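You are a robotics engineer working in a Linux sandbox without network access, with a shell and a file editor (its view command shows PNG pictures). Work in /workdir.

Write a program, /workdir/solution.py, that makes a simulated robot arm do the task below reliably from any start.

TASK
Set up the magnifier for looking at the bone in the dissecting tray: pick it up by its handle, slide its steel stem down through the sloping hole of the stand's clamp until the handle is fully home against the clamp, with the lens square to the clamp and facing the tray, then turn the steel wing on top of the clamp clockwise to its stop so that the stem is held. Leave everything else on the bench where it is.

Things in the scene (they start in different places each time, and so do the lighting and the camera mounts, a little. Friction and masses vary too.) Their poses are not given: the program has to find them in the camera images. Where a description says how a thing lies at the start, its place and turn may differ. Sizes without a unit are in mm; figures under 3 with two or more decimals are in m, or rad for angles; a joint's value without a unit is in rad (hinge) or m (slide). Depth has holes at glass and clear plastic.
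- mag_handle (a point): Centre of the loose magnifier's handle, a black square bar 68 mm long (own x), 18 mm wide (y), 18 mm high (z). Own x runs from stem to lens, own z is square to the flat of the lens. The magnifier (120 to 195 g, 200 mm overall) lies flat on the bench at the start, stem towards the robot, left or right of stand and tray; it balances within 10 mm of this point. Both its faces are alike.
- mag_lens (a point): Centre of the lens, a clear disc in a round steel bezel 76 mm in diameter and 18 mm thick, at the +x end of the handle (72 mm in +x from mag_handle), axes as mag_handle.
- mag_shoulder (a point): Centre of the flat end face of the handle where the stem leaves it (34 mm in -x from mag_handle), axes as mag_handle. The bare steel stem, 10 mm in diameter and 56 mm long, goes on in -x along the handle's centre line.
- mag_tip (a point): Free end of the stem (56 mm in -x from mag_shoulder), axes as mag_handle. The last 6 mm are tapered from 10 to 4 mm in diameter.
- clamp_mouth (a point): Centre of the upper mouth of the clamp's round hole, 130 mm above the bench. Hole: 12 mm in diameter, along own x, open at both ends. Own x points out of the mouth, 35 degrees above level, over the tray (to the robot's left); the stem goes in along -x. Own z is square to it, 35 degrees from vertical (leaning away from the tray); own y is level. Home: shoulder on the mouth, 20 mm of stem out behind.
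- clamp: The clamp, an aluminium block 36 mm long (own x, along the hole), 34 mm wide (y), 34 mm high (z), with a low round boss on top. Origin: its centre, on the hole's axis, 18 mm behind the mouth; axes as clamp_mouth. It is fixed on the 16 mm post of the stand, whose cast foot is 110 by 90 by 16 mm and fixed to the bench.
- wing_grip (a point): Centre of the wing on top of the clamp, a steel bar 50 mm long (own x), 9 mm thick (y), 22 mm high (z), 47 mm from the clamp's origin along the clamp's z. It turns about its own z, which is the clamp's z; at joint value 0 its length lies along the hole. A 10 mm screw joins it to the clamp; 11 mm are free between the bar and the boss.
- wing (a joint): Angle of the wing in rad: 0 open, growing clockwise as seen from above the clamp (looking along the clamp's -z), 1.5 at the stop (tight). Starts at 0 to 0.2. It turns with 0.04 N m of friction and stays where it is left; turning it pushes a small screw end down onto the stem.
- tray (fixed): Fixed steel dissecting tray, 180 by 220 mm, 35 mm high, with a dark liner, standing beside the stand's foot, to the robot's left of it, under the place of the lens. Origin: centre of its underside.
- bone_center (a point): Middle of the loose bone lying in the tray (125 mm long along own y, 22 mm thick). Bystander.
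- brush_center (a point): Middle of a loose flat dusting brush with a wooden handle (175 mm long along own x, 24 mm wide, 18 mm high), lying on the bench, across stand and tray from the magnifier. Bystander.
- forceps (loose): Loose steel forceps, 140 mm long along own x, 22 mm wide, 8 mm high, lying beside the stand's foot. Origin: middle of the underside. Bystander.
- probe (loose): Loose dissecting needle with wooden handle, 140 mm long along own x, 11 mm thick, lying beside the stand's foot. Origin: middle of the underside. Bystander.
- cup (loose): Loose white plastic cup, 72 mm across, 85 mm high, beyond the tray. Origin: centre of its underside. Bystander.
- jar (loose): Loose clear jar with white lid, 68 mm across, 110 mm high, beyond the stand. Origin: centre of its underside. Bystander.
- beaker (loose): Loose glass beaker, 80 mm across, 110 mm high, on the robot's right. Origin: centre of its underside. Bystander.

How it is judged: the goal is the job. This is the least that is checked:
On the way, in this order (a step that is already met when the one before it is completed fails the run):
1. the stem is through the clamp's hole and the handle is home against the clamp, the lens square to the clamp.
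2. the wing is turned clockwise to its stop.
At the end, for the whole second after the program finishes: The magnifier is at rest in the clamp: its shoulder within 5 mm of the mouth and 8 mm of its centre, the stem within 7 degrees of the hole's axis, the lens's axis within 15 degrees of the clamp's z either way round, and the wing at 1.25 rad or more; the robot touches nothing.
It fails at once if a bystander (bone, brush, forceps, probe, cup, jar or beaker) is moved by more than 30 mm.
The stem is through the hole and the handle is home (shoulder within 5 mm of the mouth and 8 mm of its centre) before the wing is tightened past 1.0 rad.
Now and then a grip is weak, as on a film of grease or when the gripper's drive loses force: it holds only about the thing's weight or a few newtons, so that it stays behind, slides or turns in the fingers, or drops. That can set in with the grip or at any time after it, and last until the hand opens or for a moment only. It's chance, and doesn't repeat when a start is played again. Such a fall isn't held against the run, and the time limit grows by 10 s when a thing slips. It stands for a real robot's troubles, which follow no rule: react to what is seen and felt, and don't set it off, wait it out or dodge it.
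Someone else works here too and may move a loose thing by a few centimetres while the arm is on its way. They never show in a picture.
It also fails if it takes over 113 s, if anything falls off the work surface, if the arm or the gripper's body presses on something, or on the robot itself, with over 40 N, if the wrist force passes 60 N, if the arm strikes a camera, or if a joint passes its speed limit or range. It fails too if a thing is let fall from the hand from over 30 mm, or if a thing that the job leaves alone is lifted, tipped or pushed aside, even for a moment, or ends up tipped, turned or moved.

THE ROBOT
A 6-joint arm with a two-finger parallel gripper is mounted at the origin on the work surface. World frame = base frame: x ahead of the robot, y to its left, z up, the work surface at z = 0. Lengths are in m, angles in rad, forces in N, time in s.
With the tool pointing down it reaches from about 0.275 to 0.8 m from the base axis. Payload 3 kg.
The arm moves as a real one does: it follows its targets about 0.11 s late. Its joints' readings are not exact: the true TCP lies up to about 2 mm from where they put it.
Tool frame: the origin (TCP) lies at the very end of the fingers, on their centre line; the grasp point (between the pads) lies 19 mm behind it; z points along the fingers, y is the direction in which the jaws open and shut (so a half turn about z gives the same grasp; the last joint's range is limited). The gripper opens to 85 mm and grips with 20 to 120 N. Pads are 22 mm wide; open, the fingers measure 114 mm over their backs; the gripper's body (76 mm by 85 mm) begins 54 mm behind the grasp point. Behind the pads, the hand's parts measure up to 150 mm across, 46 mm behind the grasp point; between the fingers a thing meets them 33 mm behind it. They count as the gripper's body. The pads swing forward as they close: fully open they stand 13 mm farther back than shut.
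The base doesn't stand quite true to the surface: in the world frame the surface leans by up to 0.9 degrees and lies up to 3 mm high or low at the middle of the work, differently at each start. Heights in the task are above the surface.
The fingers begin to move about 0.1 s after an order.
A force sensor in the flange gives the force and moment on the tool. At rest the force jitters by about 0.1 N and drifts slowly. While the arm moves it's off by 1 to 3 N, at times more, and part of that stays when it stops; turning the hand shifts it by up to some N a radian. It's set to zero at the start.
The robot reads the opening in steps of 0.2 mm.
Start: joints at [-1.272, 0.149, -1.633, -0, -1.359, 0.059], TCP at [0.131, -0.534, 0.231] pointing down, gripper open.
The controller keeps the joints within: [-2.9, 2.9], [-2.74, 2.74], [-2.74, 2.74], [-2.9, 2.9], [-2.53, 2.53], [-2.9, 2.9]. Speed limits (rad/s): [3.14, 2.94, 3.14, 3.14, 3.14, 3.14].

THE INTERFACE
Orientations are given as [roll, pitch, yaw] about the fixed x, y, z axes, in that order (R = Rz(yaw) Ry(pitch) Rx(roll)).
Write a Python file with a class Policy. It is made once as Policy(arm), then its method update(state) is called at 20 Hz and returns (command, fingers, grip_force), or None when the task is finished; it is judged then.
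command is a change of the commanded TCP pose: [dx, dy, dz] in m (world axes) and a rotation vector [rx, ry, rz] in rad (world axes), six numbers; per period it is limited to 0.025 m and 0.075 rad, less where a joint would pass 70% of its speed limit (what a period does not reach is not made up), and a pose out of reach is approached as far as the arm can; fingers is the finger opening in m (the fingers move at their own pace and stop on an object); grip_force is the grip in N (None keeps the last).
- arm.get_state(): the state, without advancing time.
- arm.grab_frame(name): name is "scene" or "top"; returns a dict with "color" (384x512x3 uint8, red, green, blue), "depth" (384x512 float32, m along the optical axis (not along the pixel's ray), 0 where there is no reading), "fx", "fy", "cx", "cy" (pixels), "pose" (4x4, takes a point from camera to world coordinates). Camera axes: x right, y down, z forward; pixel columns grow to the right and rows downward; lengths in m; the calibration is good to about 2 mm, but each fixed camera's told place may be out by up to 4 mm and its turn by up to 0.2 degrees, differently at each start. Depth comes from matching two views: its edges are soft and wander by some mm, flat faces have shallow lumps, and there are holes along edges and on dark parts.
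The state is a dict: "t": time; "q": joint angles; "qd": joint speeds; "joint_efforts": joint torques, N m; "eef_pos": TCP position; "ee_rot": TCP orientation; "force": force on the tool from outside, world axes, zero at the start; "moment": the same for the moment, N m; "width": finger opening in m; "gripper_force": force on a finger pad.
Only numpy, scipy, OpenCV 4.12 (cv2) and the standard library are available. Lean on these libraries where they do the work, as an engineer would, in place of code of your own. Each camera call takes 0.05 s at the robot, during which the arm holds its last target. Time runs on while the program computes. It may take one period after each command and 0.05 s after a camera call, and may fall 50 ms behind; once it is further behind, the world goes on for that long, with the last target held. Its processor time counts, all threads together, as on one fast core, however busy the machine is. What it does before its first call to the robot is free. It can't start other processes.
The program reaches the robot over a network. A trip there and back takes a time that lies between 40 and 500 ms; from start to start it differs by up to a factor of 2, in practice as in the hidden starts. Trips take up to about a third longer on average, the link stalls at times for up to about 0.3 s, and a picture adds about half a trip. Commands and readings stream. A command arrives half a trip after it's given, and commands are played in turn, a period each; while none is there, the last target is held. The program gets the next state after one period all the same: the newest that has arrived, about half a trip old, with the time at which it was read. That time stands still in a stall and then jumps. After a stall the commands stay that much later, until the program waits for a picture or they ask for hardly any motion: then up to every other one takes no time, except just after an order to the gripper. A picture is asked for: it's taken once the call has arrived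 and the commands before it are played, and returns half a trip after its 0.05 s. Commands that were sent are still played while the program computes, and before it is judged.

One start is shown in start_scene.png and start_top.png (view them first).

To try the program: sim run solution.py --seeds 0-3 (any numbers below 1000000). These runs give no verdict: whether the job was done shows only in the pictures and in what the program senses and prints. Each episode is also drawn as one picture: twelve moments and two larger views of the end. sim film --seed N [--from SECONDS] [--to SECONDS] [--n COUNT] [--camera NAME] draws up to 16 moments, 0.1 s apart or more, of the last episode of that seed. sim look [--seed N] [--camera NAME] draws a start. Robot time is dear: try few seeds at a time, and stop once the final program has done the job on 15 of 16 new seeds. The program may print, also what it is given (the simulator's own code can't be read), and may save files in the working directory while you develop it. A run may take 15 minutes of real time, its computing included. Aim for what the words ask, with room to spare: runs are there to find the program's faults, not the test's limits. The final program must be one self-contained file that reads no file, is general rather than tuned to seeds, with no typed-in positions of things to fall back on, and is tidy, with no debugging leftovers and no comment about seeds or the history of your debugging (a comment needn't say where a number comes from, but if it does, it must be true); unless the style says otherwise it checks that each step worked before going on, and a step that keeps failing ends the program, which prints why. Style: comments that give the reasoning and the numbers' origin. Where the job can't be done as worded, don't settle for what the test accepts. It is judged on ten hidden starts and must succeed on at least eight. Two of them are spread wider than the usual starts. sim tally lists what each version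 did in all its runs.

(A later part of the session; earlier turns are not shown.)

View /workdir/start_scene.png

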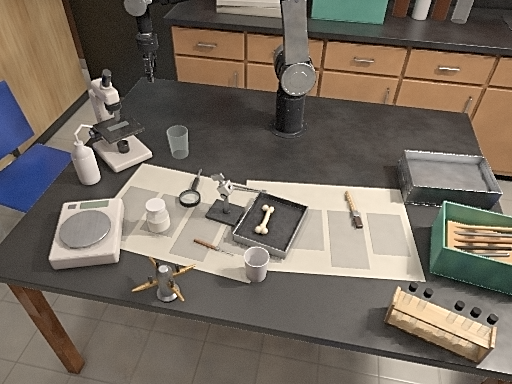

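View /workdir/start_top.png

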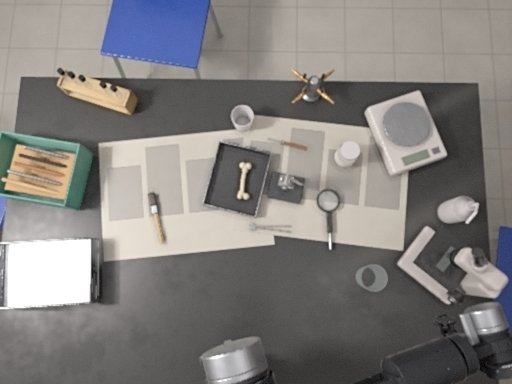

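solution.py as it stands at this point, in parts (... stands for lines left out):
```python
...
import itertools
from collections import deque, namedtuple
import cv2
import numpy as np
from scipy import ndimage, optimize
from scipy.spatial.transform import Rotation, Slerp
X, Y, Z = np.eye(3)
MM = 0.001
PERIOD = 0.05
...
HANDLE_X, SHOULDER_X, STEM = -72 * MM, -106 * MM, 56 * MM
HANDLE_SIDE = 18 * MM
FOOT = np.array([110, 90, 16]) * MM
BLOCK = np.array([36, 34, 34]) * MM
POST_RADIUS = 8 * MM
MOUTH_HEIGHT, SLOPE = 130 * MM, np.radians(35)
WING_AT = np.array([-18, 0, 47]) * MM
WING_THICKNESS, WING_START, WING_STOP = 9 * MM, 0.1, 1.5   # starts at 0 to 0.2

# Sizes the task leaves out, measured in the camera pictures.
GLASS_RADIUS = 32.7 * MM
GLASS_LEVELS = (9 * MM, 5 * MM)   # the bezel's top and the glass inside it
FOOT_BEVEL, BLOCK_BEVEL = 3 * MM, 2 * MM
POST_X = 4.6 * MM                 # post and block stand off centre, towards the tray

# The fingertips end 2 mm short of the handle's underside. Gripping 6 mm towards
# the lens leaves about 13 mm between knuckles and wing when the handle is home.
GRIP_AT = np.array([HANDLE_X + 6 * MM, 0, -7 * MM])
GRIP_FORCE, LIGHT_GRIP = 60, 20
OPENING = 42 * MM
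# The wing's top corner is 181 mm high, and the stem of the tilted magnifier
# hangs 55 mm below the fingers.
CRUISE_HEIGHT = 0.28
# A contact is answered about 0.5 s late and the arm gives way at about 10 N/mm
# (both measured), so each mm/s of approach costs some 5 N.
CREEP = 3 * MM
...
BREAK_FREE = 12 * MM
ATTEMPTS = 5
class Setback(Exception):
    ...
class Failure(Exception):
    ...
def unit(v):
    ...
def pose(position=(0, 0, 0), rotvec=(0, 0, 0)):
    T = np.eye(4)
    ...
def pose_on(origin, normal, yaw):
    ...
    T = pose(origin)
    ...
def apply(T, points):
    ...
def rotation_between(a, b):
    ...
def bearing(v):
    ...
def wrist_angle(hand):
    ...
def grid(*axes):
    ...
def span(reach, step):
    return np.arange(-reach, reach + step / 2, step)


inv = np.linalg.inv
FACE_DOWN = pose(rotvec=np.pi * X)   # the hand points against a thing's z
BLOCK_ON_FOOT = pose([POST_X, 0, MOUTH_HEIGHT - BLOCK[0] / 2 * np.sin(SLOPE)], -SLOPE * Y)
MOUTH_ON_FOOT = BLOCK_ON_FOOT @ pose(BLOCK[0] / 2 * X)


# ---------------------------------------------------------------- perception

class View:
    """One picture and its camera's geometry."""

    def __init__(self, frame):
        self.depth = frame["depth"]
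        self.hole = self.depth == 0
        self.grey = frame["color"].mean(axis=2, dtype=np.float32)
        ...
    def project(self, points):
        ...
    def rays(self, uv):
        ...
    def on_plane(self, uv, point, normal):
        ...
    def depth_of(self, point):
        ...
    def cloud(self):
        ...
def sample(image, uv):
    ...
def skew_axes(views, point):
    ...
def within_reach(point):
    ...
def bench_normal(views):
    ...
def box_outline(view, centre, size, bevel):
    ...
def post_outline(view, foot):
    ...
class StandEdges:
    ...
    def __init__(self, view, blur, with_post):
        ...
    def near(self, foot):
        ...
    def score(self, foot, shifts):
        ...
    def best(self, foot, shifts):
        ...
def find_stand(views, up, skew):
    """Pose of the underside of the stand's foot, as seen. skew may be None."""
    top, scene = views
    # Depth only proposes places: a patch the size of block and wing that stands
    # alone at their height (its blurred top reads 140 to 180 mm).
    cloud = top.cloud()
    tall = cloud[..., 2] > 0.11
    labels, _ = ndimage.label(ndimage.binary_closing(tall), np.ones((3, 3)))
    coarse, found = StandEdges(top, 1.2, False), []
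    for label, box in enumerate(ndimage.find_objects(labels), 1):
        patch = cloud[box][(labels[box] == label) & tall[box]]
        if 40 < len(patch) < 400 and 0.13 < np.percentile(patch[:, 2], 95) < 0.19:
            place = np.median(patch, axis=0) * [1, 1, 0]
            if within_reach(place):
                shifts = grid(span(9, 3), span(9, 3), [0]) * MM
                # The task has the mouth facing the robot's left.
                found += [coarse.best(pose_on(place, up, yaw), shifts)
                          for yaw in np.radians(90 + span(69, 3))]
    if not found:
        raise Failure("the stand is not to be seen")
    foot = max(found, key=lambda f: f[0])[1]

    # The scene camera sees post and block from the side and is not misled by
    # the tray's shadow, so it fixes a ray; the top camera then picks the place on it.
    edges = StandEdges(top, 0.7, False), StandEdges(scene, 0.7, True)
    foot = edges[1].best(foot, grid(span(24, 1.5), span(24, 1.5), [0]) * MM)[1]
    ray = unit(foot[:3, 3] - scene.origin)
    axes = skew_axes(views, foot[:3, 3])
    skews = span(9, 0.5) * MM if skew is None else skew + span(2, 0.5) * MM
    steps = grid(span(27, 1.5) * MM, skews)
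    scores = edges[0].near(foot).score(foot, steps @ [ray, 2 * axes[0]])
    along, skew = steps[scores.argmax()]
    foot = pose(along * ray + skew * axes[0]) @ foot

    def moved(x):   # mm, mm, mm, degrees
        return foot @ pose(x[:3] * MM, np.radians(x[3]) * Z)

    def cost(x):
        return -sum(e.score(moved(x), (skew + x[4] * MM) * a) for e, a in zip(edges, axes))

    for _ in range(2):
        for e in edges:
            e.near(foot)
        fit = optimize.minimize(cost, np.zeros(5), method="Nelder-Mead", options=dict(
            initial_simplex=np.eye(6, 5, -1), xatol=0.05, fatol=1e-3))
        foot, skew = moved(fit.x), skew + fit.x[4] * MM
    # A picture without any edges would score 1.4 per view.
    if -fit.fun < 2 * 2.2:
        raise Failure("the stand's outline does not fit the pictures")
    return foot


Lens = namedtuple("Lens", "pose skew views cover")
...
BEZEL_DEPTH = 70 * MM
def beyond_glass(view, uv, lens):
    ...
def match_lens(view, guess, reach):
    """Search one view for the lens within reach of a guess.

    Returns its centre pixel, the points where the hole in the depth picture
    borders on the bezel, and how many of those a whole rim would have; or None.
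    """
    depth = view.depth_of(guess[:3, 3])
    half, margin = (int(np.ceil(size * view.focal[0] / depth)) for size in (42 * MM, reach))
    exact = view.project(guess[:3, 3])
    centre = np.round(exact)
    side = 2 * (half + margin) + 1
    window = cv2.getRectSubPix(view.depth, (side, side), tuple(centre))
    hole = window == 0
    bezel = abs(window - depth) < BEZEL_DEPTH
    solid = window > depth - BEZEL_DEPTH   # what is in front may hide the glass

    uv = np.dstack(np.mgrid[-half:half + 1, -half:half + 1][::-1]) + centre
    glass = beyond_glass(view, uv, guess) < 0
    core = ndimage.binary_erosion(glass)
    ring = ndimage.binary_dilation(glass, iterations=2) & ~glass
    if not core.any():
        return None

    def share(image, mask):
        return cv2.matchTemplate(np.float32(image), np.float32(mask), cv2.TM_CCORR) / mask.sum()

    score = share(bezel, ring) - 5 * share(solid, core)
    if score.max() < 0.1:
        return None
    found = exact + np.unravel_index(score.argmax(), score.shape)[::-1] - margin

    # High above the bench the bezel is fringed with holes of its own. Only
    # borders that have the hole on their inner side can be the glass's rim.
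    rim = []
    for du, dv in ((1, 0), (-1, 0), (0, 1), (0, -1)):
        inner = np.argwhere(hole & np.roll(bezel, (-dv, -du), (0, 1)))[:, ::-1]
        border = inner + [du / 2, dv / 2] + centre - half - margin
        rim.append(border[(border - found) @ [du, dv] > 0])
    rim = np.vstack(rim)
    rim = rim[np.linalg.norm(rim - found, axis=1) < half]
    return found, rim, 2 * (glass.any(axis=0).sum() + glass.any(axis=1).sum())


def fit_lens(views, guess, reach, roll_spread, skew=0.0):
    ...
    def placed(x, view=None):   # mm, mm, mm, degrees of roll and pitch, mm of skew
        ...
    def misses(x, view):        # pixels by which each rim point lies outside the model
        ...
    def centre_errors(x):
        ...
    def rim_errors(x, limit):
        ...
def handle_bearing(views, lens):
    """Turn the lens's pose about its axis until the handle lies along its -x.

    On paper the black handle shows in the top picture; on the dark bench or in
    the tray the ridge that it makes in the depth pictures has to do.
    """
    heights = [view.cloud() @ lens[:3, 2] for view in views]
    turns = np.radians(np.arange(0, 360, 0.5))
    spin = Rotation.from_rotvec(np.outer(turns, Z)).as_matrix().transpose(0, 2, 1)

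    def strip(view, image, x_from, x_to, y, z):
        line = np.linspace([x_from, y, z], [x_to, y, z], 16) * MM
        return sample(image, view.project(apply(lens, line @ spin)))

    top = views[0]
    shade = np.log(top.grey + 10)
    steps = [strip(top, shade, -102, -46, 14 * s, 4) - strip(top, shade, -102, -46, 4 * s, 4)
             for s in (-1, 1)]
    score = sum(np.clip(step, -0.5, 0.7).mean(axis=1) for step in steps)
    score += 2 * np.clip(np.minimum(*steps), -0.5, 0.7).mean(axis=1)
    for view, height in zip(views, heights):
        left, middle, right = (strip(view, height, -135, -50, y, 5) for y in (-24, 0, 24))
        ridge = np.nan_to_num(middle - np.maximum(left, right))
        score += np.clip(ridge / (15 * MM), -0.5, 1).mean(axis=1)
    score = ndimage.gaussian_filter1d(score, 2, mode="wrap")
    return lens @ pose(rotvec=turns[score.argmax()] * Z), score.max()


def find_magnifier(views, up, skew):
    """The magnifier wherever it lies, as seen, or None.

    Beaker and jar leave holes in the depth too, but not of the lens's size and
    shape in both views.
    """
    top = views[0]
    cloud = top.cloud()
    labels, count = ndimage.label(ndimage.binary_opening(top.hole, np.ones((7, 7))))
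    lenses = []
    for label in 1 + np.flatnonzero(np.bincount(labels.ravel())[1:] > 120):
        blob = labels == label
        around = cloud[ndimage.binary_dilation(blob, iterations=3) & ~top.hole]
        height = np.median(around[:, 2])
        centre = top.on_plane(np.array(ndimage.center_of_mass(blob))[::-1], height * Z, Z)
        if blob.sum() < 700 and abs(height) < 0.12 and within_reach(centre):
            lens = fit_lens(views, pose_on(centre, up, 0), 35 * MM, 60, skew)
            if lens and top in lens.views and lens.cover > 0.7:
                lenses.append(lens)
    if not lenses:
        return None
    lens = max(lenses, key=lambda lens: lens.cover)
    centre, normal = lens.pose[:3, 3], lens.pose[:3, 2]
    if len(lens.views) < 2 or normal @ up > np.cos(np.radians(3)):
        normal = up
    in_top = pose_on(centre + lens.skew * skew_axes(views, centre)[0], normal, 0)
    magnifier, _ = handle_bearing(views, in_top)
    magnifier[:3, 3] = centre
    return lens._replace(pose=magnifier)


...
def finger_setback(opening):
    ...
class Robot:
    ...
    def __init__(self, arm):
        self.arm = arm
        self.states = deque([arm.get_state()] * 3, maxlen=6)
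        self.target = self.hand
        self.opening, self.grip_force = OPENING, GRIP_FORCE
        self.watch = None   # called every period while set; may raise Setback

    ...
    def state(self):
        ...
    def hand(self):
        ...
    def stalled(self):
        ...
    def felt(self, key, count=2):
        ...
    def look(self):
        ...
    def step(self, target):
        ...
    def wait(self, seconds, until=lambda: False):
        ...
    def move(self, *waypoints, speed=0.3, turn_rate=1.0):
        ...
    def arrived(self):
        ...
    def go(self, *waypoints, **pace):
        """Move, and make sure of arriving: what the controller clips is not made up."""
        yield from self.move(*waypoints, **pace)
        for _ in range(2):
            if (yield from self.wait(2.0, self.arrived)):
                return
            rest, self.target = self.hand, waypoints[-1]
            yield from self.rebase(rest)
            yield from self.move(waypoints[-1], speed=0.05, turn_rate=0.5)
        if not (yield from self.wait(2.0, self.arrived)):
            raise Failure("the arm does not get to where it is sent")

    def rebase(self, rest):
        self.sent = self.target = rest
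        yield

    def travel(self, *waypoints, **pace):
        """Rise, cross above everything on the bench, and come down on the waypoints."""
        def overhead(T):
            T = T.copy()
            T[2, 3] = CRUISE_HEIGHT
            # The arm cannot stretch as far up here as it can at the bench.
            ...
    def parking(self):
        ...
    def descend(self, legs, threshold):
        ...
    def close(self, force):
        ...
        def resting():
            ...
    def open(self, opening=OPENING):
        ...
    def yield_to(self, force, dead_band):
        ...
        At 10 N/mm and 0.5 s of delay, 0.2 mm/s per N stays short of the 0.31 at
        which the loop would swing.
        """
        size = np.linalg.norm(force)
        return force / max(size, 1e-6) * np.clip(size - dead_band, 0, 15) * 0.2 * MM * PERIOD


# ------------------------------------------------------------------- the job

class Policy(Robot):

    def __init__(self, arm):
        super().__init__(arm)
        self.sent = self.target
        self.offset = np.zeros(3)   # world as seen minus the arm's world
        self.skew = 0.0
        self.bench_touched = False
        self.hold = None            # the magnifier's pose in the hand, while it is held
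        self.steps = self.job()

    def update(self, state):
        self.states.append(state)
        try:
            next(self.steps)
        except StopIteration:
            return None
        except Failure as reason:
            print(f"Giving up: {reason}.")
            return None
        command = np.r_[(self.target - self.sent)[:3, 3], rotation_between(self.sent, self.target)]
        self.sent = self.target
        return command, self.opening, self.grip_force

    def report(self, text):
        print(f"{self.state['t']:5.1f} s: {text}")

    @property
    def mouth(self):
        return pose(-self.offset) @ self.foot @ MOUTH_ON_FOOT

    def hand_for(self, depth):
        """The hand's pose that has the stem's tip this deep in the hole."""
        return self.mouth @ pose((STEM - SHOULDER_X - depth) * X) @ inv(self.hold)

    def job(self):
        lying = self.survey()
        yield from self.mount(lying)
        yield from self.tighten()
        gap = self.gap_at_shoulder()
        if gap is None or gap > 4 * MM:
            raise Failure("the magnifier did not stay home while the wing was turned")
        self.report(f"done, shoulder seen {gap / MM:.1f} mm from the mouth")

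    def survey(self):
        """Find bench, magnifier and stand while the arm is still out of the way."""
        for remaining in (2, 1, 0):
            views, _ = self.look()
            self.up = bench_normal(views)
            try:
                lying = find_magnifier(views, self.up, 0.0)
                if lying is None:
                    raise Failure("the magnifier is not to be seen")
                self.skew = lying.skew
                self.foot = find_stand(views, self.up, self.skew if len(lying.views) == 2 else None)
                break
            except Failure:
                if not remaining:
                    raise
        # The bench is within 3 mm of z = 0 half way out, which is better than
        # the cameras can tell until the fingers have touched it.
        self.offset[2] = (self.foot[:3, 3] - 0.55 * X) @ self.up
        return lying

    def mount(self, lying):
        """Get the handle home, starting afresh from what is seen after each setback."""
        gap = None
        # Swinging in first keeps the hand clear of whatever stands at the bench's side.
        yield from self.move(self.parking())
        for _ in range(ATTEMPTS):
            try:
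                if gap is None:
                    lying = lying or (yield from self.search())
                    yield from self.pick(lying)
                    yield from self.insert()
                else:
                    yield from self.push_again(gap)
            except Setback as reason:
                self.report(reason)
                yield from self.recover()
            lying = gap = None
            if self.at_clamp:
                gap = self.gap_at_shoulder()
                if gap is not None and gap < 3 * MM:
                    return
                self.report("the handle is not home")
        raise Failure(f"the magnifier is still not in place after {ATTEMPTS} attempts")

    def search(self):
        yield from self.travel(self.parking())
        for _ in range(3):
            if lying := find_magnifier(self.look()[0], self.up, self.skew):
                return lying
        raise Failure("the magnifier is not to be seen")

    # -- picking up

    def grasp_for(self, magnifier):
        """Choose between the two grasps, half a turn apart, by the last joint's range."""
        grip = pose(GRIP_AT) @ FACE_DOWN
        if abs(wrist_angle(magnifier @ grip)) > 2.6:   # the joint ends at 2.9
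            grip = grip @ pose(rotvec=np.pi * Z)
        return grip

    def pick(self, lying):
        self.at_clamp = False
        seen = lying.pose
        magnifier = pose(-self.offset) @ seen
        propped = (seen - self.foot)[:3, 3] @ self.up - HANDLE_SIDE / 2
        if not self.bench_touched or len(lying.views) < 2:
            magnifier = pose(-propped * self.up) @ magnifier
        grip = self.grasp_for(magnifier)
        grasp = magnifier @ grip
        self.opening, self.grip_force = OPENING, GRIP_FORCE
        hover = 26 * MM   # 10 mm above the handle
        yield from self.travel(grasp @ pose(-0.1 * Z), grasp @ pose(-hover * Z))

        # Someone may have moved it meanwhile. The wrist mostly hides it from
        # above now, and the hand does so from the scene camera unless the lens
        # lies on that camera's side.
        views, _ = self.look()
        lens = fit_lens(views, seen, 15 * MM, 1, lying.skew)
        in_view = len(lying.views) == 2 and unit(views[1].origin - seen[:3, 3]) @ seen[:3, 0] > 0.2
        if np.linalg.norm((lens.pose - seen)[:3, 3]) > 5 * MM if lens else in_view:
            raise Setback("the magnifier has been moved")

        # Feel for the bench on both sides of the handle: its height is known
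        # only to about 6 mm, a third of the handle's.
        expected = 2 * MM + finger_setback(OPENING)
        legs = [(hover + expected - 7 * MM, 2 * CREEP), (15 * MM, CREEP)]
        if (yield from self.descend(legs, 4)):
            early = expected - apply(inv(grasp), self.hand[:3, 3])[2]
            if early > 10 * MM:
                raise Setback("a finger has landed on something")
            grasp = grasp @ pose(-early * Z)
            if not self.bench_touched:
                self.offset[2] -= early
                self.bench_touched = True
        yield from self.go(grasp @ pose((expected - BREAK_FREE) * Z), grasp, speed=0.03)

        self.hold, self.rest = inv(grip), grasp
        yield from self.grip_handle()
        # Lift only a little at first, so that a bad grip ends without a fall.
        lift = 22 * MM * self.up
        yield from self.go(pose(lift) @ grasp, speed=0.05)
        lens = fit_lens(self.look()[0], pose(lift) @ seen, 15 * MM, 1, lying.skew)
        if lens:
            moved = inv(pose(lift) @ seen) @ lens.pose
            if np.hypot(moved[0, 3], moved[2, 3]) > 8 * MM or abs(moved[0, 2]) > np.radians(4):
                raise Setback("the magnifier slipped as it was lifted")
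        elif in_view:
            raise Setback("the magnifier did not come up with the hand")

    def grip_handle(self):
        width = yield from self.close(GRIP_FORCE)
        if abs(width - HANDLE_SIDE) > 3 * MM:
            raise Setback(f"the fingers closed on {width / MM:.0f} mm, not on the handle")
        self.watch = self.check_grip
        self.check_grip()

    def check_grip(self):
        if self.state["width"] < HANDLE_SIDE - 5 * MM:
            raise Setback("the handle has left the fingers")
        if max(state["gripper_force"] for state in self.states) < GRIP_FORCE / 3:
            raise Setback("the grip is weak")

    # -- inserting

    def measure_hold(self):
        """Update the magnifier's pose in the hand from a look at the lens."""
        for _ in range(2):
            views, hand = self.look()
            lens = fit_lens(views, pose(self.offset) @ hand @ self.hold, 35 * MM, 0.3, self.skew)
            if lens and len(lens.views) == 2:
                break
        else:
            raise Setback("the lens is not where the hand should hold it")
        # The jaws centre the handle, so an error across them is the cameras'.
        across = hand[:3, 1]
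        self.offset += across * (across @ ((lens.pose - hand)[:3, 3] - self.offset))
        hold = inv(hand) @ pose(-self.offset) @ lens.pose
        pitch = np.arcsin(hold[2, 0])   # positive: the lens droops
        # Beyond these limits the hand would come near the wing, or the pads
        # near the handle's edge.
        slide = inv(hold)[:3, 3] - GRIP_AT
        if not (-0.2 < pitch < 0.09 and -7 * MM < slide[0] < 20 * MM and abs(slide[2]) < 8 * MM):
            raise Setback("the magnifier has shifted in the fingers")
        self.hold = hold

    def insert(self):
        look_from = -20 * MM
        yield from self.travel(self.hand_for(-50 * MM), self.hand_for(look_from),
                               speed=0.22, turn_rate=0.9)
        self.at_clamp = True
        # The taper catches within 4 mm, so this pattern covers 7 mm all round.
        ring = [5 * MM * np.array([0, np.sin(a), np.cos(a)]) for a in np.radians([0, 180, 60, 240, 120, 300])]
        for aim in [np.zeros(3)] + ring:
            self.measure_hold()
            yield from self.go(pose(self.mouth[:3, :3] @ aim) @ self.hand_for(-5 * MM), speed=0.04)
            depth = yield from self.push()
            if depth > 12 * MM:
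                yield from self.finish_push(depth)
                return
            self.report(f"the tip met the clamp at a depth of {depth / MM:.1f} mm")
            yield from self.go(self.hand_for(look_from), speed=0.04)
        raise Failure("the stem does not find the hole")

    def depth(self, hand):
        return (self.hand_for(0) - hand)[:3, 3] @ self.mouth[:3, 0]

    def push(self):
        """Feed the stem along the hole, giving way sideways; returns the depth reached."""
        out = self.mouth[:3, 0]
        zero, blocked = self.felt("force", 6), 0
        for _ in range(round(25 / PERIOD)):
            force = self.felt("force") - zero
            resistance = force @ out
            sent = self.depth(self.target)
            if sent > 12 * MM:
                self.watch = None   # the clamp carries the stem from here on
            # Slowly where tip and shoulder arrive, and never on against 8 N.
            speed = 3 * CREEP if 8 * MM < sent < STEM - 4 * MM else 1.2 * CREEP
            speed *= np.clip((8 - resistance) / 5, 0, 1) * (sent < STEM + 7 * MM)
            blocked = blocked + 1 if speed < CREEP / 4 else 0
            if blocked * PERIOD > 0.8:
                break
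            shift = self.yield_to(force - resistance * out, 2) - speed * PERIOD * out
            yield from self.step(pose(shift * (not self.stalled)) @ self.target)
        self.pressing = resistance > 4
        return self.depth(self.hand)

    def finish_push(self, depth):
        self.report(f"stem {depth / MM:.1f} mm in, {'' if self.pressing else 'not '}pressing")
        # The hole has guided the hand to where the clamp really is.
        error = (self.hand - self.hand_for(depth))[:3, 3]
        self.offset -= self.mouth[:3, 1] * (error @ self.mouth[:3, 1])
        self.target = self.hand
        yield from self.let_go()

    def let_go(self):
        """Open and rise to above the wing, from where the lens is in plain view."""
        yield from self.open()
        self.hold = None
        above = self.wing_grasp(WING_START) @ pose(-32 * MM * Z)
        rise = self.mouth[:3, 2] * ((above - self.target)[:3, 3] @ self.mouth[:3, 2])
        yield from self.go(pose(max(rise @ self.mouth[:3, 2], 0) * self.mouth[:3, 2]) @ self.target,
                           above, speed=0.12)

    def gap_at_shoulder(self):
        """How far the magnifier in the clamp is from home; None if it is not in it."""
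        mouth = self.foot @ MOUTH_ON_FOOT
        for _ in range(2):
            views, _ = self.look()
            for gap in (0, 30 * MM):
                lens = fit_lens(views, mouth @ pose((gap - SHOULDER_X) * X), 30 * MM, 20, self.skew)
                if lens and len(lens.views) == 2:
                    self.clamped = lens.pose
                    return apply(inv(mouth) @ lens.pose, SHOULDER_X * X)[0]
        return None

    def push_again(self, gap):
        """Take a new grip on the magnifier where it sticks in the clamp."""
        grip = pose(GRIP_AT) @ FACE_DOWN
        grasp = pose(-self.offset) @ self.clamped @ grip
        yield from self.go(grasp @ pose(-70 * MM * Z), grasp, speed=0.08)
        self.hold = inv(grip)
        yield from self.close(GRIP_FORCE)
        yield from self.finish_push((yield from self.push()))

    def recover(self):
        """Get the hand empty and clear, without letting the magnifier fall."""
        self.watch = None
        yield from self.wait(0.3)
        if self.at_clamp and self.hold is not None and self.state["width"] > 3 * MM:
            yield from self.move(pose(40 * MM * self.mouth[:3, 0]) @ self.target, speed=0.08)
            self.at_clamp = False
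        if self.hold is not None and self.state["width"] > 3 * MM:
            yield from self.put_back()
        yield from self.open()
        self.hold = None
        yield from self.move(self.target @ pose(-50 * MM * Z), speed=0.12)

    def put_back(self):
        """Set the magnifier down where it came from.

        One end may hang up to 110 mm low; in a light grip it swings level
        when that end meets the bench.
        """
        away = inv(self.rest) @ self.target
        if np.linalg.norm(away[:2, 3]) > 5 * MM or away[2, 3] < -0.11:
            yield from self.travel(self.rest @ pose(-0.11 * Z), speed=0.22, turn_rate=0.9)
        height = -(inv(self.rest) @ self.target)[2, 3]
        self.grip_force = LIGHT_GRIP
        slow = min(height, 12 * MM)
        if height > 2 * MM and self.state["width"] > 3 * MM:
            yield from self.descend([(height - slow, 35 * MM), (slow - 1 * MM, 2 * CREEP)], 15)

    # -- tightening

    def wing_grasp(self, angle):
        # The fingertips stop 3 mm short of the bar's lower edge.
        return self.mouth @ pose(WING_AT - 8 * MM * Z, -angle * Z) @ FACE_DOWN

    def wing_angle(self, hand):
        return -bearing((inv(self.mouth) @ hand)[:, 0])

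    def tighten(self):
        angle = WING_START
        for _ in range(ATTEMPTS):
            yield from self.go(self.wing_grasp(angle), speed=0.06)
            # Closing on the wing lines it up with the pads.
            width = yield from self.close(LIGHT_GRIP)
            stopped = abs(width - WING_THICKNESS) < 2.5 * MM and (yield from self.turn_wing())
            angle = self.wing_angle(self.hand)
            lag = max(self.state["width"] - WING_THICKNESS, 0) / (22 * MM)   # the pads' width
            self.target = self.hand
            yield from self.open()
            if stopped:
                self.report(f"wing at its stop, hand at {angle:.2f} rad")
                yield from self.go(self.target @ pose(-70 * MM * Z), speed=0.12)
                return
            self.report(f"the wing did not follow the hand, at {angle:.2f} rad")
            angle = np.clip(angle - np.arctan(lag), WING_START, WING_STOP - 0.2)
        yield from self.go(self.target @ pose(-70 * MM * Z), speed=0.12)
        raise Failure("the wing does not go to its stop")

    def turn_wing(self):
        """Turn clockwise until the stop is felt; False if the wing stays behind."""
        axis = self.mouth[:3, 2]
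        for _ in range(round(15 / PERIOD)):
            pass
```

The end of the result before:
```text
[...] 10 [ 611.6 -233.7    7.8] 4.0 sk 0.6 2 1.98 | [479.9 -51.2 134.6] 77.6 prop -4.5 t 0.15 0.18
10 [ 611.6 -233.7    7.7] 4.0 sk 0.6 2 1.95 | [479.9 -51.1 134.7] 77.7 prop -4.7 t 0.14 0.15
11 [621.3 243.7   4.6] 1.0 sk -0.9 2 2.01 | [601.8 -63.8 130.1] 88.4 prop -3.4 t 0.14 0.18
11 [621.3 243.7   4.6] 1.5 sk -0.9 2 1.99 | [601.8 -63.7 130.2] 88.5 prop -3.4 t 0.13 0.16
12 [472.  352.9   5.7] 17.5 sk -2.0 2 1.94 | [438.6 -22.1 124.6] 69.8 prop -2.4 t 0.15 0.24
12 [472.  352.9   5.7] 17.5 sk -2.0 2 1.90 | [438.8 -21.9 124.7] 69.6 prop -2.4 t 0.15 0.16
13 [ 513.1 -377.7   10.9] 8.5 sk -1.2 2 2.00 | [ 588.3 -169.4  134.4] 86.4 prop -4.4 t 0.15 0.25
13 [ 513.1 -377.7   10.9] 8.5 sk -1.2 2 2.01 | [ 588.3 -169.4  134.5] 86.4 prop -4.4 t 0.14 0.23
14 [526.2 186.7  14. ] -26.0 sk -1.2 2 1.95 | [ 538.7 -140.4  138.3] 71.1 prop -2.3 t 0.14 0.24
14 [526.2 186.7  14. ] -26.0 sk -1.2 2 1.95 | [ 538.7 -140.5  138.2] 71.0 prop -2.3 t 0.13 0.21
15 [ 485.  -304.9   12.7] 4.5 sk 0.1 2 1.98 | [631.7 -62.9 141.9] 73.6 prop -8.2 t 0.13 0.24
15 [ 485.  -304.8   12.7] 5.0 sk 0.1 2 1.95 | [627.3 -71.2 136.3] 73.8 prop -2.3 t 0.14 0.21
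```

```bash
cd /workdir; cat > t2.py <<'E'
from solution import *
import pickle
rows=[[],[]]
for k in (0,1,2,3,8):
    d=pickle.load(open(f'data/c{k}.pkl','rb'))
    vs=[View(d[n][0]) for n in('top','scene')]
    up=bench_normal(vs);m=find_magnifier(vs,up,0.)
    for j,(v,a) in enumerate(zip(vs,skew_axes(vs,m.pose[:3,3]))):
        T=pose(a*m.skew)@m.pose
        u,w=v.project(T[:3,3]).astype(int);off=np.array([u-16,w-16])
        img=cv2.cvtColor(cv2.resize(v.grey[w-16:w+17,u-16:u+17].astype(np.uint8),None,fx=12,fy=12,interpolation=cv2.INTER_CUBIC),8)
        t=np.linspace(0,6.28,70)
        for r,z,c in((.038,.009,(0,0,255)),(.038,-.009,(0,255,0)),(.0327,.009,(255,255,0))):
            for q in v.project(apply(T,np.c_[r*np.cos(t),r*np.sin(t),z+0*t])): cv2.circle(img,tuple(((q-off+.5)*12).astype(int)),1,c,-1)
        rows[j].append(img)
cv2.imwrite('pics/l.png',np.vstack([np.hstack(r) for r in rows]))
E
python3 t2.py
```

View /workdir/pics/l.png

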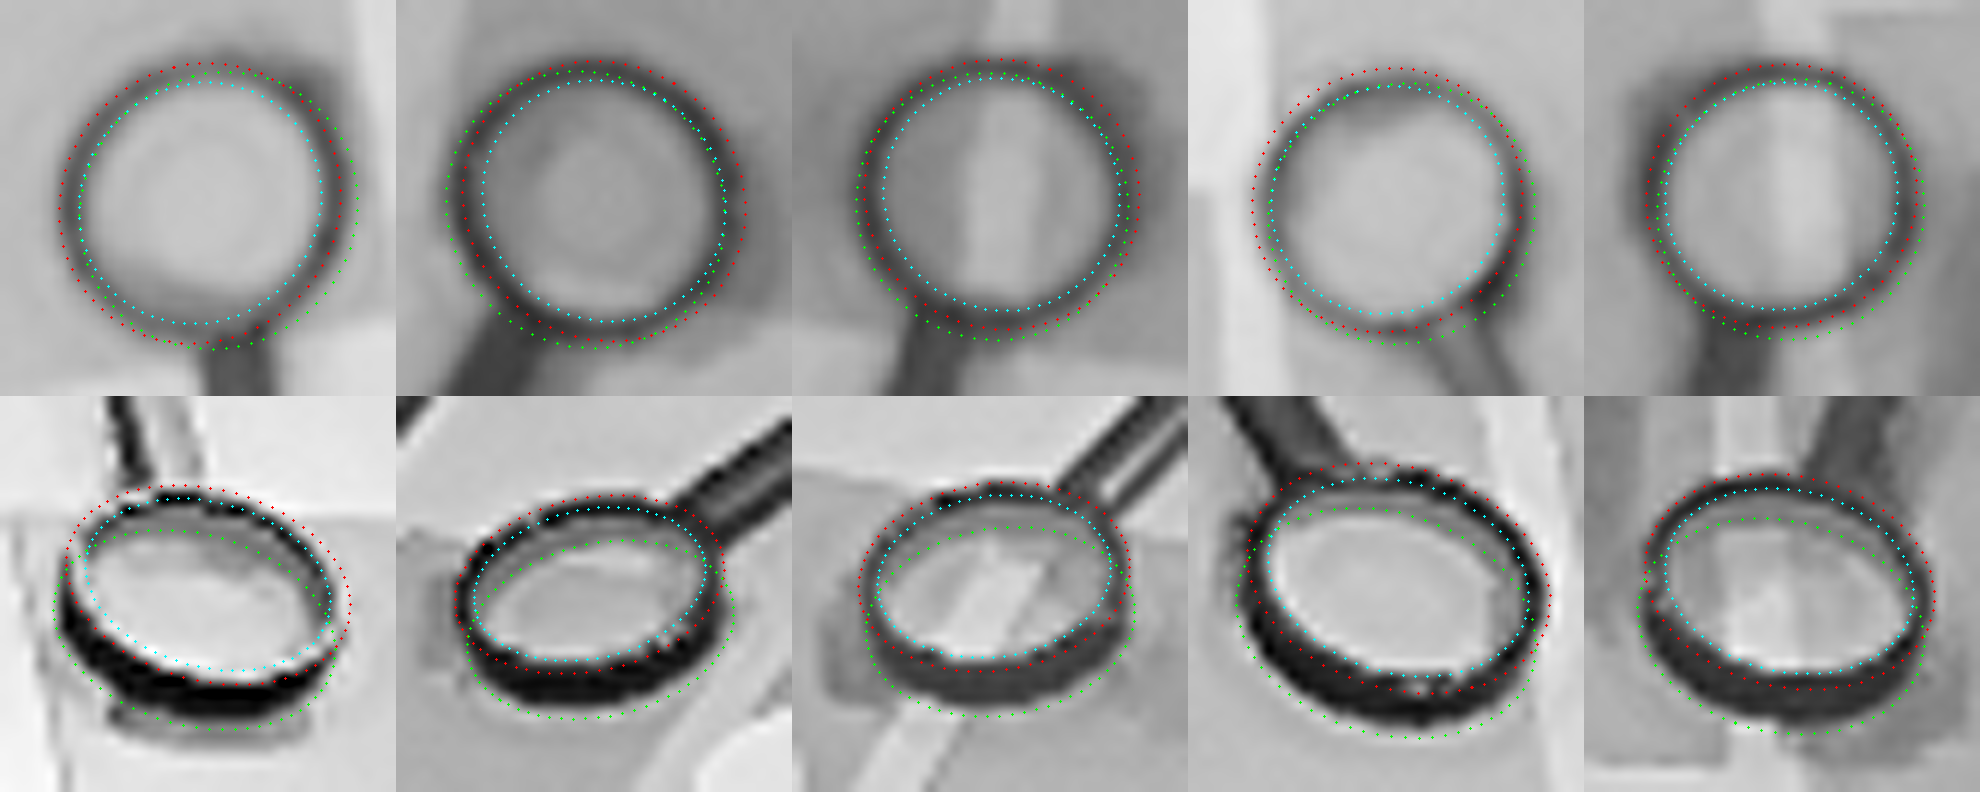

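```bash
cd /workdir; python3 - <<'E'
s=open('solution.py').read()
s=s.replace("GLASS_LEVELS = (9 * MM, 5 * MM)   # the bezel's top and the glass inside it","GLASS_LEVELS = (7 * MM, 3 * MM)   # the bezel's inner lip and the glass below it")
s=s.replace('''            rest, self.target = self.hand, waypoints[-1]
            yield from self.rebase(rest)
''','''            self.sent = self.target = self.hand
''').replace('''    def rebase(self, rest):
        self.sent = self.target = rest
        yield

''','').replace("        self.target = self.hand\n        self.opening, self.grip_force = OPENING","        self.sent = self.target = self.hand   # the last pose commanded, and the next\n        self.opening, self.grip_force = OPENING")
s=s.replace("magnifier, _ = handle_bearing","magnifier = handle_bearing").replace("* Z), score.max()","* Z)")
s=s[:s.index('# ------------------------------------------------------------------- the job')]
s+='''# ------------------------------------------------------------------- the job

class Policy(Robot):

    def __init__(self, arm):
        super().__init__(arm)
        self.up = None              # the bench's normal
        self.foot = None            # the stand's pose, as seen
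        self.first_views = None     # the pictures in which the stand is free of the arm
        self.skew = 0.0
        # A point of the bench. Half way out it is within 3 mm of z = 0, which is
        # better than the cameras can tell, until the fingers have touched it.
        self.bench, self.bench_touched = 0.55 * X, False
        self.drift = np.zeros(3)    # the part of offset that is not the bench's height
        self.hold = None            # the magnifier's pose in the hand, while it is held
        self.rest = None            # the hand's pose where it took the magnifier up
        self.steps = self.job()

    def update(self, state):
        self.states.append(state)
        try:
            next(self.steps)
        except StopIteration:
            return None
        except Failure as reason:
            self.report(f"giving up: {reason}")
            return None
        command = np.r_[(self.target - self.sent)[:3, 3], rotation_between(self.sent, self.target)]
        self.sent = self.target
        return command, self.opening, self.grip_force

    def report(self, text):
        print(f"{self.state['t']:5.1f} s: {text}")

    @property
    def offset(self):
        """The world as seen minus the arm's world."""
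        return self.drift + self.up * ((self.foot[:3, 3] - self.bench) @ self.up)

    @property
    def mouth(self):
        return pose(-self.offset) @ self.foot @ MOUTH_ON_FOOT

    def job(self):
        yield from self.mount(self.survey())
        yield from self.tighten()
        for _ in range(2):
            clamped = self.find_in_clamp(self.look()[0])
            if clamped and self.gap(clamped) < HOME_GAP:
                self.report(f"done, the shoulder is seen {self.gap(clamped) / MM:.1f} mm from the mouth")
                return
        raise Failure("the magnifier did not stay home while the wing was turned")

    def survey(self):
        """Find bench, stand and magnifier while the arm is still out of the way."""
        for _ in range(3):
            views = self.first_views = self.look()[0]
            self.up = bench_normal(views)
            if lying := find_magnifier(views, self.up, self.skew):
                self.skew = lying.skew
                self.foot = find_stand(views, self.up, self.skew if len(lying.views) == 2 else None)
                if self.foot is not None:
                    return lying
        raise Failure(f"the {'stand' if lying else 'magnifier'} is not to be seen")

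    def mount(self, lying):
        """Get the handle home, going on from what is seen after each attempt."""
        clamped = None
        # Swinging in first keeps the hand clear of what stands at the bench's side.
        yield from self.move(self.parking())
        for _ in range(ATTEMPTS):
            try:
                if clamped:
                    yield from self.push_again(clamped)
                else:
                    yield from self.pick(lying)
                    yield from self.insert()
                yield from self.let_go()
            except Setback as reason:
                self.report(reason)
                yield from self.recover()
            clamped, lying = yield from self.search()
            if clamped:
                if self.gap(clamped) < HOME_GAP:
                    return
                self.report(f"the handle is {self.gap(clamped) / MM:.0f} mm short of home")
        raise Failure(f"the magnifier is not in place after {ATTEMPTS} attempts")

    def search(self):
        """The magnifier, as (in the clamp, None) or as (None, lying somewhere)."""
        for _ in range(3):
            views, _ = self.look()
            if clamped := self.find_in_clamp(views):
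                return clamped, None
            if lying := find_magnifier(views, self.up, self.skew):
                return None, lying
            yield from self.travel(self.parking())
        raise Failure("the magnifier is not to be seen")

    def find_in_clamp(self, views):
        for gap in (0, 30 * MM):
            guess = self.foot @ MOUTH_ON_FOOT @ pose((gap - SHOULDER_X) * X)
            lens = fit_lens(views, guess, 30 * MM, 20, self.skew)
            if lens and len(lens.views) == 2:
                return lens
        return None

    def gap(self, clamped):
        """The distance between shoulder and mouth, along the hole."""
        return apply(inv(self.foot @ MOUTH_ON_FOOT) @ clamped.pose, SHOULDER_X * X)[0]

    # Picking up

    def pick(self, lying):
        seen = lying.pose
        magnifier = pose(-self.offset) @ seen
        if not self.bench_touched:   # at first it lies flat on the bench
            height = (magnifier[:3, 3] - self.bench) @ self.up
            magnifier = pose((HANDLE_SIDE / 2 - height) * self.up) @ magnifier
        grip = GRIP
        if abs(wrist_angle(magnifier @ grip)) > 2.6:   # the last joint ends at 2.9
            grip = grip @ pose(rotvec=np.pi * Z)
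        grasp = magnifier @ grip
        self.opening, self.grip_force = OPENING, GRIP_FORCE
        hover = 26 * MM   # 10 mm above the handle
        yield from self.travel(grasp @ pose(-0.1 * Z), grasp @ pose(-hover * Z))

        # Someone may have moved it meanwhile. The wrist mostly hides it from
        # above now, and the hand does so from the scene camera unless the lens
        # lies on that camera's side.
        views, _ = self.look()
        in_view = len(lying.views) == 2 and unit(views[1].origin - seen[:3, 3]) @ seen[:3, 0] > 0.2
        lens = fit_lens(views, seen, 15 * MM, 1, lying.skew)
        moved = np.linalg.norm((lens.pose - seen)[:2, 3]) > 5 * MM if lens else in_view
        if moved:
            raise Setback("the magnifier has been moved")

        # Feel for the bench beside the handle: its height is known only to
        # about 6 mm, a third of the handle's.
        expected = 2 * MM + finger_setback(OPENING)
        if (yield from self.descend([(hover + expected - 7 * MM, 2 * CREEP), (15 * MM, CREEP)], 4)):
            early = expected - (inv(grasp) @ self.hand)[2, 3]
            if early > 10 * MM:
                raise Setback("a finger has landed on something")
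            grasp = grasp @ pose(-early * Z)
            if not self.bench_touched:
                self.bench, self.bench_touched = apply(grasp, 2 * MM * Z), True
        yield from self.go(grasp @ pose((expected - BREAK_FREE) * Z), grasp, speed=0.03)

        self.hold, self.rest = inv(grip), grasp
        width = yield from self.close(GRIP_FORCE)
        if abs(width - HANDLE_SIDE) > 3 * MM:
            raise Setback(f"the fingers closed on {width / MM:.0f} mm, not on the handle")
        self.watch = self.check_grip
        # Lift only a little at first, so that a bad grip ends without a fall.
        lift = pose(22 * MM * self.up)
        yield from self.go(lift @ grasp, speed=0.05)
        lens = fit_lens(self.look()[0], lift @ seen, 15 * MM, 1, lying.skew)
        if lens:
            slip = inv(lift @ seen) @ lens.pose
            if np.hypot(slip[0, 3], slip[2, 3]) > 8 * MM or abs(slip[2, 0]) > np.radians(4):
                raise Setback("the magnifier slipped as it was lifted")
        elif in_view:
            raise Setback("the magnifier did not come up with the hand")

    def check_grip(self):
        if self.state["width"] < HANDLE_SIDE - 5 * MM:
            raise Setback("the handle has left the fingers")
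        if max(state["gripper_force"] for state in self.states) < GRIP_FORCE / 3:
            raise Setback("the grip is weak")

    # Inserting

    def hand_for(self, depth):
        """The hand's pose that has the stem's tip this deep in the hole."""
        return self.mouth @ pose((STEM - SHOULDER_X - depth) * X) @ inv(self.hold)

    def depth(self, hand):
        return (self.hand_for(0) - hand)[:3, 3] @ self.mouth[:3, 0]

    def insert(self):
        look_from = -20 * MM
        yield from self.travel(self.hand_for(-50 * MM), self.hand_for(look_from),
                               speed=0.22, turn_rate=0.9)
        # The taper catches within 4 mm, so a ring of further aims covers 7 mm.
        ring = np.radians([0, 180, 60, 240, 120, 300])
        for aim in [np.zeros(3), *(5 * MM * np.c_[0 * ring, np.sin(ring), np.cos(ring)])]:
            self.measure_hold()
            yield from self.go(pose(self.mouth[:3, :3] @ aim) @ self.hand_for(-5 * MM), speed=0.04)
            depth, pressing = yield from self.push()
            if depth > STEM - 6 * MM:
                self.confirm_entry(pressing)
                return
            self.report(f"the stem is stopped {depth / MM:.1f} mm in")
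            self.watch = self.check_grip
            back = pose((self.depth(self.target) - look_from) * self.mouth[:3, 0])
            yield from self.go(back @ self.target, speed=0.03)
        raise Failure("the stem does not go into the hole")

    def measure_hold(self):
        """Update the magnifier's pose in the hand from a look at the lens."""
        for _ in range(2):
            views, hand = self.look()
            lens = fit_lens(views, pose(self.offset) @ hand @ self.hold, 35 * MM, 0.3, self.skew)
            if lens and len(lens.views) == 2:
                break
        else:
            raise Setback("the lens is not where the hand should hold it")
        # The skew is now known right beside the stand, which steadies its fit.
        self.skew = lens.skew
        if (foot := find_stand(self.first_views, self.up, self.skew)) is not None:
            self.foot = foot
        # The jaws centre the handle, so an error across them is the cameras'.
        across = hand[:3, 1]
        self.drift = self.drift + across * (across @ ((lens.pose - hand)[:3, 3] - self.offset))
        hold = inv(hand) @ pose(-self.offset) @ lens.pose
        droop, slide = np.arcsin(hold[2, 0]), inv(hold)[:3, 3] - GRIP[:3, 3]
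        # Beyond these limits the hand would come near the wing or the bezel, or
        # the pads near the handle's edge.
        if not (-0.2 < droop < 0.09 and -7 * MM < slide[0] < 16 * MM and abs(slide[2]) < 8 * MM):
            raise Setback("the magnifier has shifted in the fingers")
        self.hold = hold

    def push(self):
        """Feed the stem along the hole, giving way sideways.

        Returns the depth reached and whether the hand presses on something.
        """
        out = self.mouth[:3, 0]
        zero, blocked = self.felt("force", 6), 0
        for _ in range(round(25 / PERIOD)):
            force = self.felt("force") - zero
            resistance, depth = force @ out, self.depth(self.target)
            if depth > 12 * MM:
                self.watch = None   # the clamp carries the stem from here on
            # Slowly where tip and shoulder arrive, and never on against 8 N.
            speed = 3 * CREEP if 8 * MM < depth < STEM - 4 * MM else 1.2 * CREEP
            speed *= np.clip((8 - resistance) / 5, 0, 1) * (depth < STEM + 7 * MM)
            blocked = blocked + 1 if speed < CREEP / 4 else 0
            if blocked * PERIOD > 0.8:
                break
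            shift = self.yield_to(force - resistance * out, 2) - speed * PERIOD * out
            yield from self.step(pose(shift * (not self.stalled)) @ self.target)
        return self.depth(self.hand), resistance > 4

    def confirm_entry(self, pressing):
        """Before the hand opens, make sure that the clamp has the stem."""
        if not pressing:
            # Either the handle slid back in the fingers, which the hole has
            # made it do, or the stem went past the clamp.
            clamped = self.find_in_clamp(self.look()[0])
            if not clamped or not -HOME_GAP < self.gap(clamped) < STEM - 15 * MM:
                raise Setback("the shoulder did not meet the clamp")
        # The hole has guided the hand to where the clamp really is.
        across = self.mouth[:3, 1]
        self.drift = self.drift - across * (across @ (self.hand - self.hand_for(STEM))[:3, 3])

    def push_again(self, clamped):
        """Take a new grip on the magnifier where it sticks in the clamp."""
        grasp = pose(-self.offset) @ clamped.pose @ GRIP
        yield from self.travel(grasp @ pose(-70 * MM * Z), grasp @ pose(-26 * MM * Z))
        if (yield from self.descend([(26 * MM, 4 * CREEP)], 6)):
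            raise Setback("a finger has landed on something")
        self.hold = inv(GRIP)
        yield from self.close(GRIP_FORCE)
        yield from self.go(self.hand_for(self.depth(self.target)), speed=0.01)
        yield from self.push()

    def let_go(self):
        """Open and rise to above the wing, which leaves the lens in plain view."""
        self.target = self.hand
        yield from self.open()
        self.hold = None
        above = self.wing_grasp(WING_START) @ pose(-32 * MM * Z)
        rise = pose((inv(self.target) @ above)[2, 3] * Z)
        yield from self.go(self.target @ rise, above, speed=0.12)

    # Recovering

    def recover(self):
        """Get the hand empty and parked, without letting the magnifier fall."""
        self.watch = None
        yield from self.wait(0.3)
        if self.hold is not None:
            yield from self.put_back()
        yield from self.open()
        self.hold = None
        yield from self.move(self.target @ pose(-50 * MM * Z), speed=0.15)
        yield from self.travel(self.parking())

    def put_back(self):
        """Set the magnifier down where it came from, unless it is gone already.

        One end may hang up to 110 mm low; in a light grip it swings level when
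        that end meets the bench.
        """
        def check_held():
            if self.state["width"] < 3 * MM:
                raise Setback("the hand is empty")

        self.watch = check_held
        try:
            tip = apply(inv(self.mouth) @ self.target @ self.hold, (SHOULDER_X - STEM) * X)
            if np.linalg.norm(tip[1:]) < 20 * MM and tip[0] < 40 * MM:
                draw_out = pose((40 * MM - tip[0]) * self.mouth[:3, 0])
                yield from self.move(draw_out @ self.target, speed=0.06)
            away = (inv(self.rest) @ self.target)[:3, 3]
            if np.linalg.norm(away[:2]) > 5 * MM or away[2] < -0.11:
                yield from self.travel(self.rest @ pose(-0.11 * Z), speed=0.22, turn_rate=0.9)
            height = -(inv(self.rest) @ self.target)[2, 3] - 1 * MM
            self.grip_force = LIGHT_GRIP
            slow = min(height, 12 * MM)
            yield from self.descend([(height - slow, 35 * MM), (slow, 2 * CREEP)], 15)
        except Setback as reason:
            self.report(reason)

    # Tightening

    def wing_grasp(self, angle):
        # The fingertips stop 3 mm short of the bar's lower edge.
        return self.mouth @ pose(WING_AT - 8 * MM * Z, -angle * Z) @ FACE_DOWN

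    def wing_angle(self, hand):
        return -bearing((inv(self.mouth) @ hand)[:, 0])

    def tighten(self):
        angle = WING_START
        for _ in range(ATTEMPTS):
            yield from self.go(self.wing_grasp(angle), speed=0.06)
            zeros = self.felt("force", 6), self.felt("moment", 6)
            # Closing on the wing lines it up with the pads.
            width = yield from self.close(LIGHT_GRIP)
            stopped = abs(width - WING_THICKNESS) < 3 * MM and (yield from self.turn_wing(*zeros))
            # A wing that lags stands askew between the 22 mm pads and pries them open.
            lag = np.arctan(max(self.state["width"] - WING_THICKNESS, 0) / (22 * MM))
            angle = self.wing_angle(self.hand) - lag
            self.target = self.hand
            yield from self.open()
            if stopped:
                break
            self.report(f"the wing did not follow the hand beyond {angle:.2f} rad")
            angle = np.clip(angle, WING_START, WING_STOP - 0.2)
        yield from self.go(self.target @ pose(-70 * MM * Z), speed=0.12)
        if not stopped:
            raise Failure("the wing does not go to its stop")
        self.report(f"the wing's stop was felt at {angle:.2f} rad")

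    def turn_wing(self, zero_force, zero_moment):
        """Turn clockwise until the stop is felt; False if the wing stays behind."""
        axis = self.mouth[:3, 2]
        overrun = WING_STOP + 0.25
        for _ in range(round(12 / PERIOD)):
            reached, sent = self.wing_angle(self.hand), self.wing_angle(self.target)
            # The stop has to show as five times the wing's own friction.
            if (self.felt("moment") - zero_moment) @ axis > 0.2 and reached > WING_STOP - 0.1:
                return True
            if abs(self.state["width"] - WING_THICKNESS) > 4 * MM or reached > overrun - 0.02:
                return False
            rate = 0.5 if sent < WING_STOP - 0.12 else 0.12 * (sent < overrun)
            # The wing's axis is known to a few mm, so the hand gives way across
            # it; turning also shifts the sensor's zero by some N.
            force = self.felt("force") - zero_force
            shift = self.yield_to(force - (force @ axis) * axis, 4)
            yield from self.step(pose(shift) @ self.target @ pose(rotvec=rate * PERIOD * Z))
        return False
'''
s=s.replace('''        raise Failure("the stand is not to be seen")
''','''        return None
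''').replace('''    if -fit.fun < 2 * 2.2:
        raise Failure("the stand's outline does not fit the pictures")
    return foot
''','''    return foot if -fit.fun > 2 * 2.2 else None
''').replace("foot, as seen. skew may be None.","foot, as seen, or None. skew may be None too.")
s=s.replace('''# The fingertips end 2 mm short of the handle's underside. Gripping 6 mm towards
# the lens leaves about 13 mm between knuckles and wing when the handle is home.
GRIP_AT = np.array([HANDLE_X + 6 * MM, 0, -7 * MM])
''','''HOME_GAP = 3 * MM   # the task allows 5; a look is good to about 1
''')
s=s.replace('''MOUTH_ON_FOOT = BLOCK_ON_FOOT @ pose(BLOCK[0] / 2 * X)
''','''MOUTH_ON_FOOT = BLOCK_ON_FOOT @ pose(BLOCK[0] / 2 * X)
# The hand on the magnifier. The fingertips end 2 mm short of the handle's
# underside. Gripping 6 mm towards the lens keeps the knuckles, which pass within
# 7 mm of the wing from the handle's middle, further from it.
GRIP = pose([HANDLE_X + 6 * MM, 0, -7 * MM]) @ FACE_DOWN
''')
open('solution.py','w').write(s)
E
cat > dev_tail.py <<'E'

# ---- development logging (appended to a copy of the program)
import pickle as _pk, time as _tm
np.set_printoptions(precision=1,suppress=True,linewidth=200)
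_P=Policy
def _names(g):
    n=[]
    while g is not None and hasattr(g,'gi_code'):
        n.append(g.gi_code.co_name); g=g.gi_yieldfrom
    return '/'.join(n[1:])
class _Arm:
    def __init__(s,a): s.a=a; s.fr=[]
    def get_state(s): return s.a.get_state()
    def grab_frame(s,n):
        f=s.a.grab_frame(n); s.fr.append((n,f,s.a.get_state())); return f
class Policy(_P):
    def __init__(s,arm):
        super().__init__(_Arm(arm)); s.log=[]; s.info={}; s.ph=''
    def fault(s,out): return out
    def update(s,st):
        out=super().update(st)
        s.ph=_names(s.steps)
        s.log.append((s.ph,st,s.target.copy()))
        if out is None:
            fn=f'/workdir/logs/r{int(s.arm.fr[0][1]["pose"][0,3]*1e6)}_{int(_tm.time())%100000}.pkl'
            _pk.dump(dict(log=s.log,fr=s.arm.fr,mouth=s.mouth,foot=s.foot,up=s.up,skew=s.skew,info=s.info),open(fn,'wb')); print(fn)
            return None
        return s.fault(out)
    def measure_hold(s):
        try: super().measure_hold()
        finally:
            h=inv(s.hold); print(f'   hold slide {(h[:3,3]-GRIP[:3,3])*1e3} droop {np.degrees(s.hold[2,0]):.1f} offset {s.offset*1e3} skew {s.skew*1e3:.1f} bench {s.bench*1e3}')
    def push(s):
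        n=len(s.log); r=yield from super().push()
        F=np.array([l[1]['force'] for l in s.log[n:]]); F=(F-F[:5].mean(0))@s.mouth[:3,:3]
        print(f'   push t={s.state["t"]:.1f} depth {r[0]*1e3:.1f} {r[1]} off-axis {(inv(s.mouth)@s.hand)[1:3,3]*1e3-(inv(s.mouth)@s.hand_for(0))[1:3,3]*1e3} Fmin {F.min(0)} Fmax {F.max(0)}')
        return r
    def find_in_clamp(s,v):
        l=super().find_in_clamp(v)
        if l:
            T=inv(s.foot@MOUTH_ON_FOOT)@l.pose
            print(f'   clamped lens {T[:3,3]*1e3} shoulder {apply(T,SHOULDER_X*X)*1e3} rpy {Rotation.from_matrix(T[:3,:3]).as_euler("xyz",degrees=True)} cover {l.cover:.2f}')
        return l
E
cat > mk.sh <<'E'
cat solution.py dev_tail.py $1 > dev.py
E
sh mk.sh; time sim run dev.py --seeds 0-2
```

```text
seed 0: ran (51.73 s, 0.68 s of it while the program computed)
  peaks (forces smoothed over 0.04 s; joint_speed as a share of its limit): {'wrist_N': 42.01, 'joint_speed': 0.29}
  printed:
       hold slide [-1.7  0.   1.6] droop -1.2 offset [-1.2  0.5  0.8] skew -0.1 bench [ 508.2 -232.     1.3]
       push t=36.8 depth 55.6 True off-axis [-0.1 -1.2] Fmin [-1.5 -0.4 -6.3] Fmax [14.8  3.6  2.4]
       clamped lens [106.6   1.2  -8. ] shoulder [ 0.7  1.3 -2.7] rpy [-2.   2.9 -0.1] cover 1.19
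     49.0 s: the wing's stop was felt at 1.51 rad
       clamped lens [106.4   0.8  -5.5] shoulder [ 0.5  0.9 -3.2] rpy [-1.2  1.2 -0. ] cover 0.90
     50.2 s: done, the shoulder is seen 0.5 mm from the mouth
    /workdir/logs/r288433_22032.pkl
seed 1: ran (50.72 s, 0.68 s of it while the program computed)
  peaks (forces smoothed over 0.04 s; joint_speed as a share of its limit): {'wrist_N': 46.72, 'joint_speed': 0.49}
  printed:
       hold slide [-3.8  0.   3.7] droop 0.1 offset [-2.3 -0.  -6.8] skew 2.0 bench [432.3 376.6   1.5]
       push t=37.1 depth 56.1 True off-axis [ 1.4 -0.1] Fmin [-0.6 -1.4 -3. ] Fmax [15.5  5.6  6.3]
       clamped lens [107.2   1.8  -7.8] shoulder [ 1.4  1.8 -2.1] rpy [0.5 3.1 0. ] cover 1.13
     48.4 s: the wing's stop was felt at 1.51 rad
       clamped lens [106.    1.9  -5.9] shoulder [ 0.   1.9 -2.4] rpy [-0.5  1.9 -0. ] cover 1.20
     49.2 s: done, the shoulder is seen 0.0 mm from the mouth
    /workdir/logs/r308160_22029.pkl
seed 2: ran (59.51 s, 0.76 s of it while the program computed)
  peaks (forces smoothed over 0.04 s; joint_speed as a share of its limit): {'wrist_N': 44.3, 'joint_speed': 0.28}; upsets: ['magnifier was moved 19 mm at 4.5 s']
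  printed:
      6.7 s: the magnifier has been moved
       hold slide [-4.  -0.   2.7] droop -0.9 offset [-1.5  0.5  4.2] skew -1.8 bench [ 488.1 -416.9   -4.6]
       push t=45.6 depth 56.1 True off-axis [ 0.4 -0.7] Fmin [-0.6 -1.4 -4.8] Fmax [16.5  2.5  4.6]
       clamped lens [105.5   1.8  -8.3] shoulder [-0.3  2.  -2.5] rpy [-3.1  3.1 -0.1] cover 1.50
     57.0 s: the wing's stop was felt at 1.50 rad
       clamped lens [105.3   1.9  -6. ] shoulder [-0.7  1.9 -3.6] rpy [-2.3  1.3 -0. ] cover 1.23
     58.0 s: done, the shoulder is seen -0.7 mm from the mouth
    /workdir/logs/r282055_22039.pkl
seed 0 drawn, picture: /workdir/pics/film_21_0.png
seed 1 drawn, picture: /workdir/pics/film_21_1.png
seed 2 drawn, picture: /workdir/pics/film_21_2.png
3 run

real	1m8.376s
user	0m0.031s
sys	0m0.007s
```

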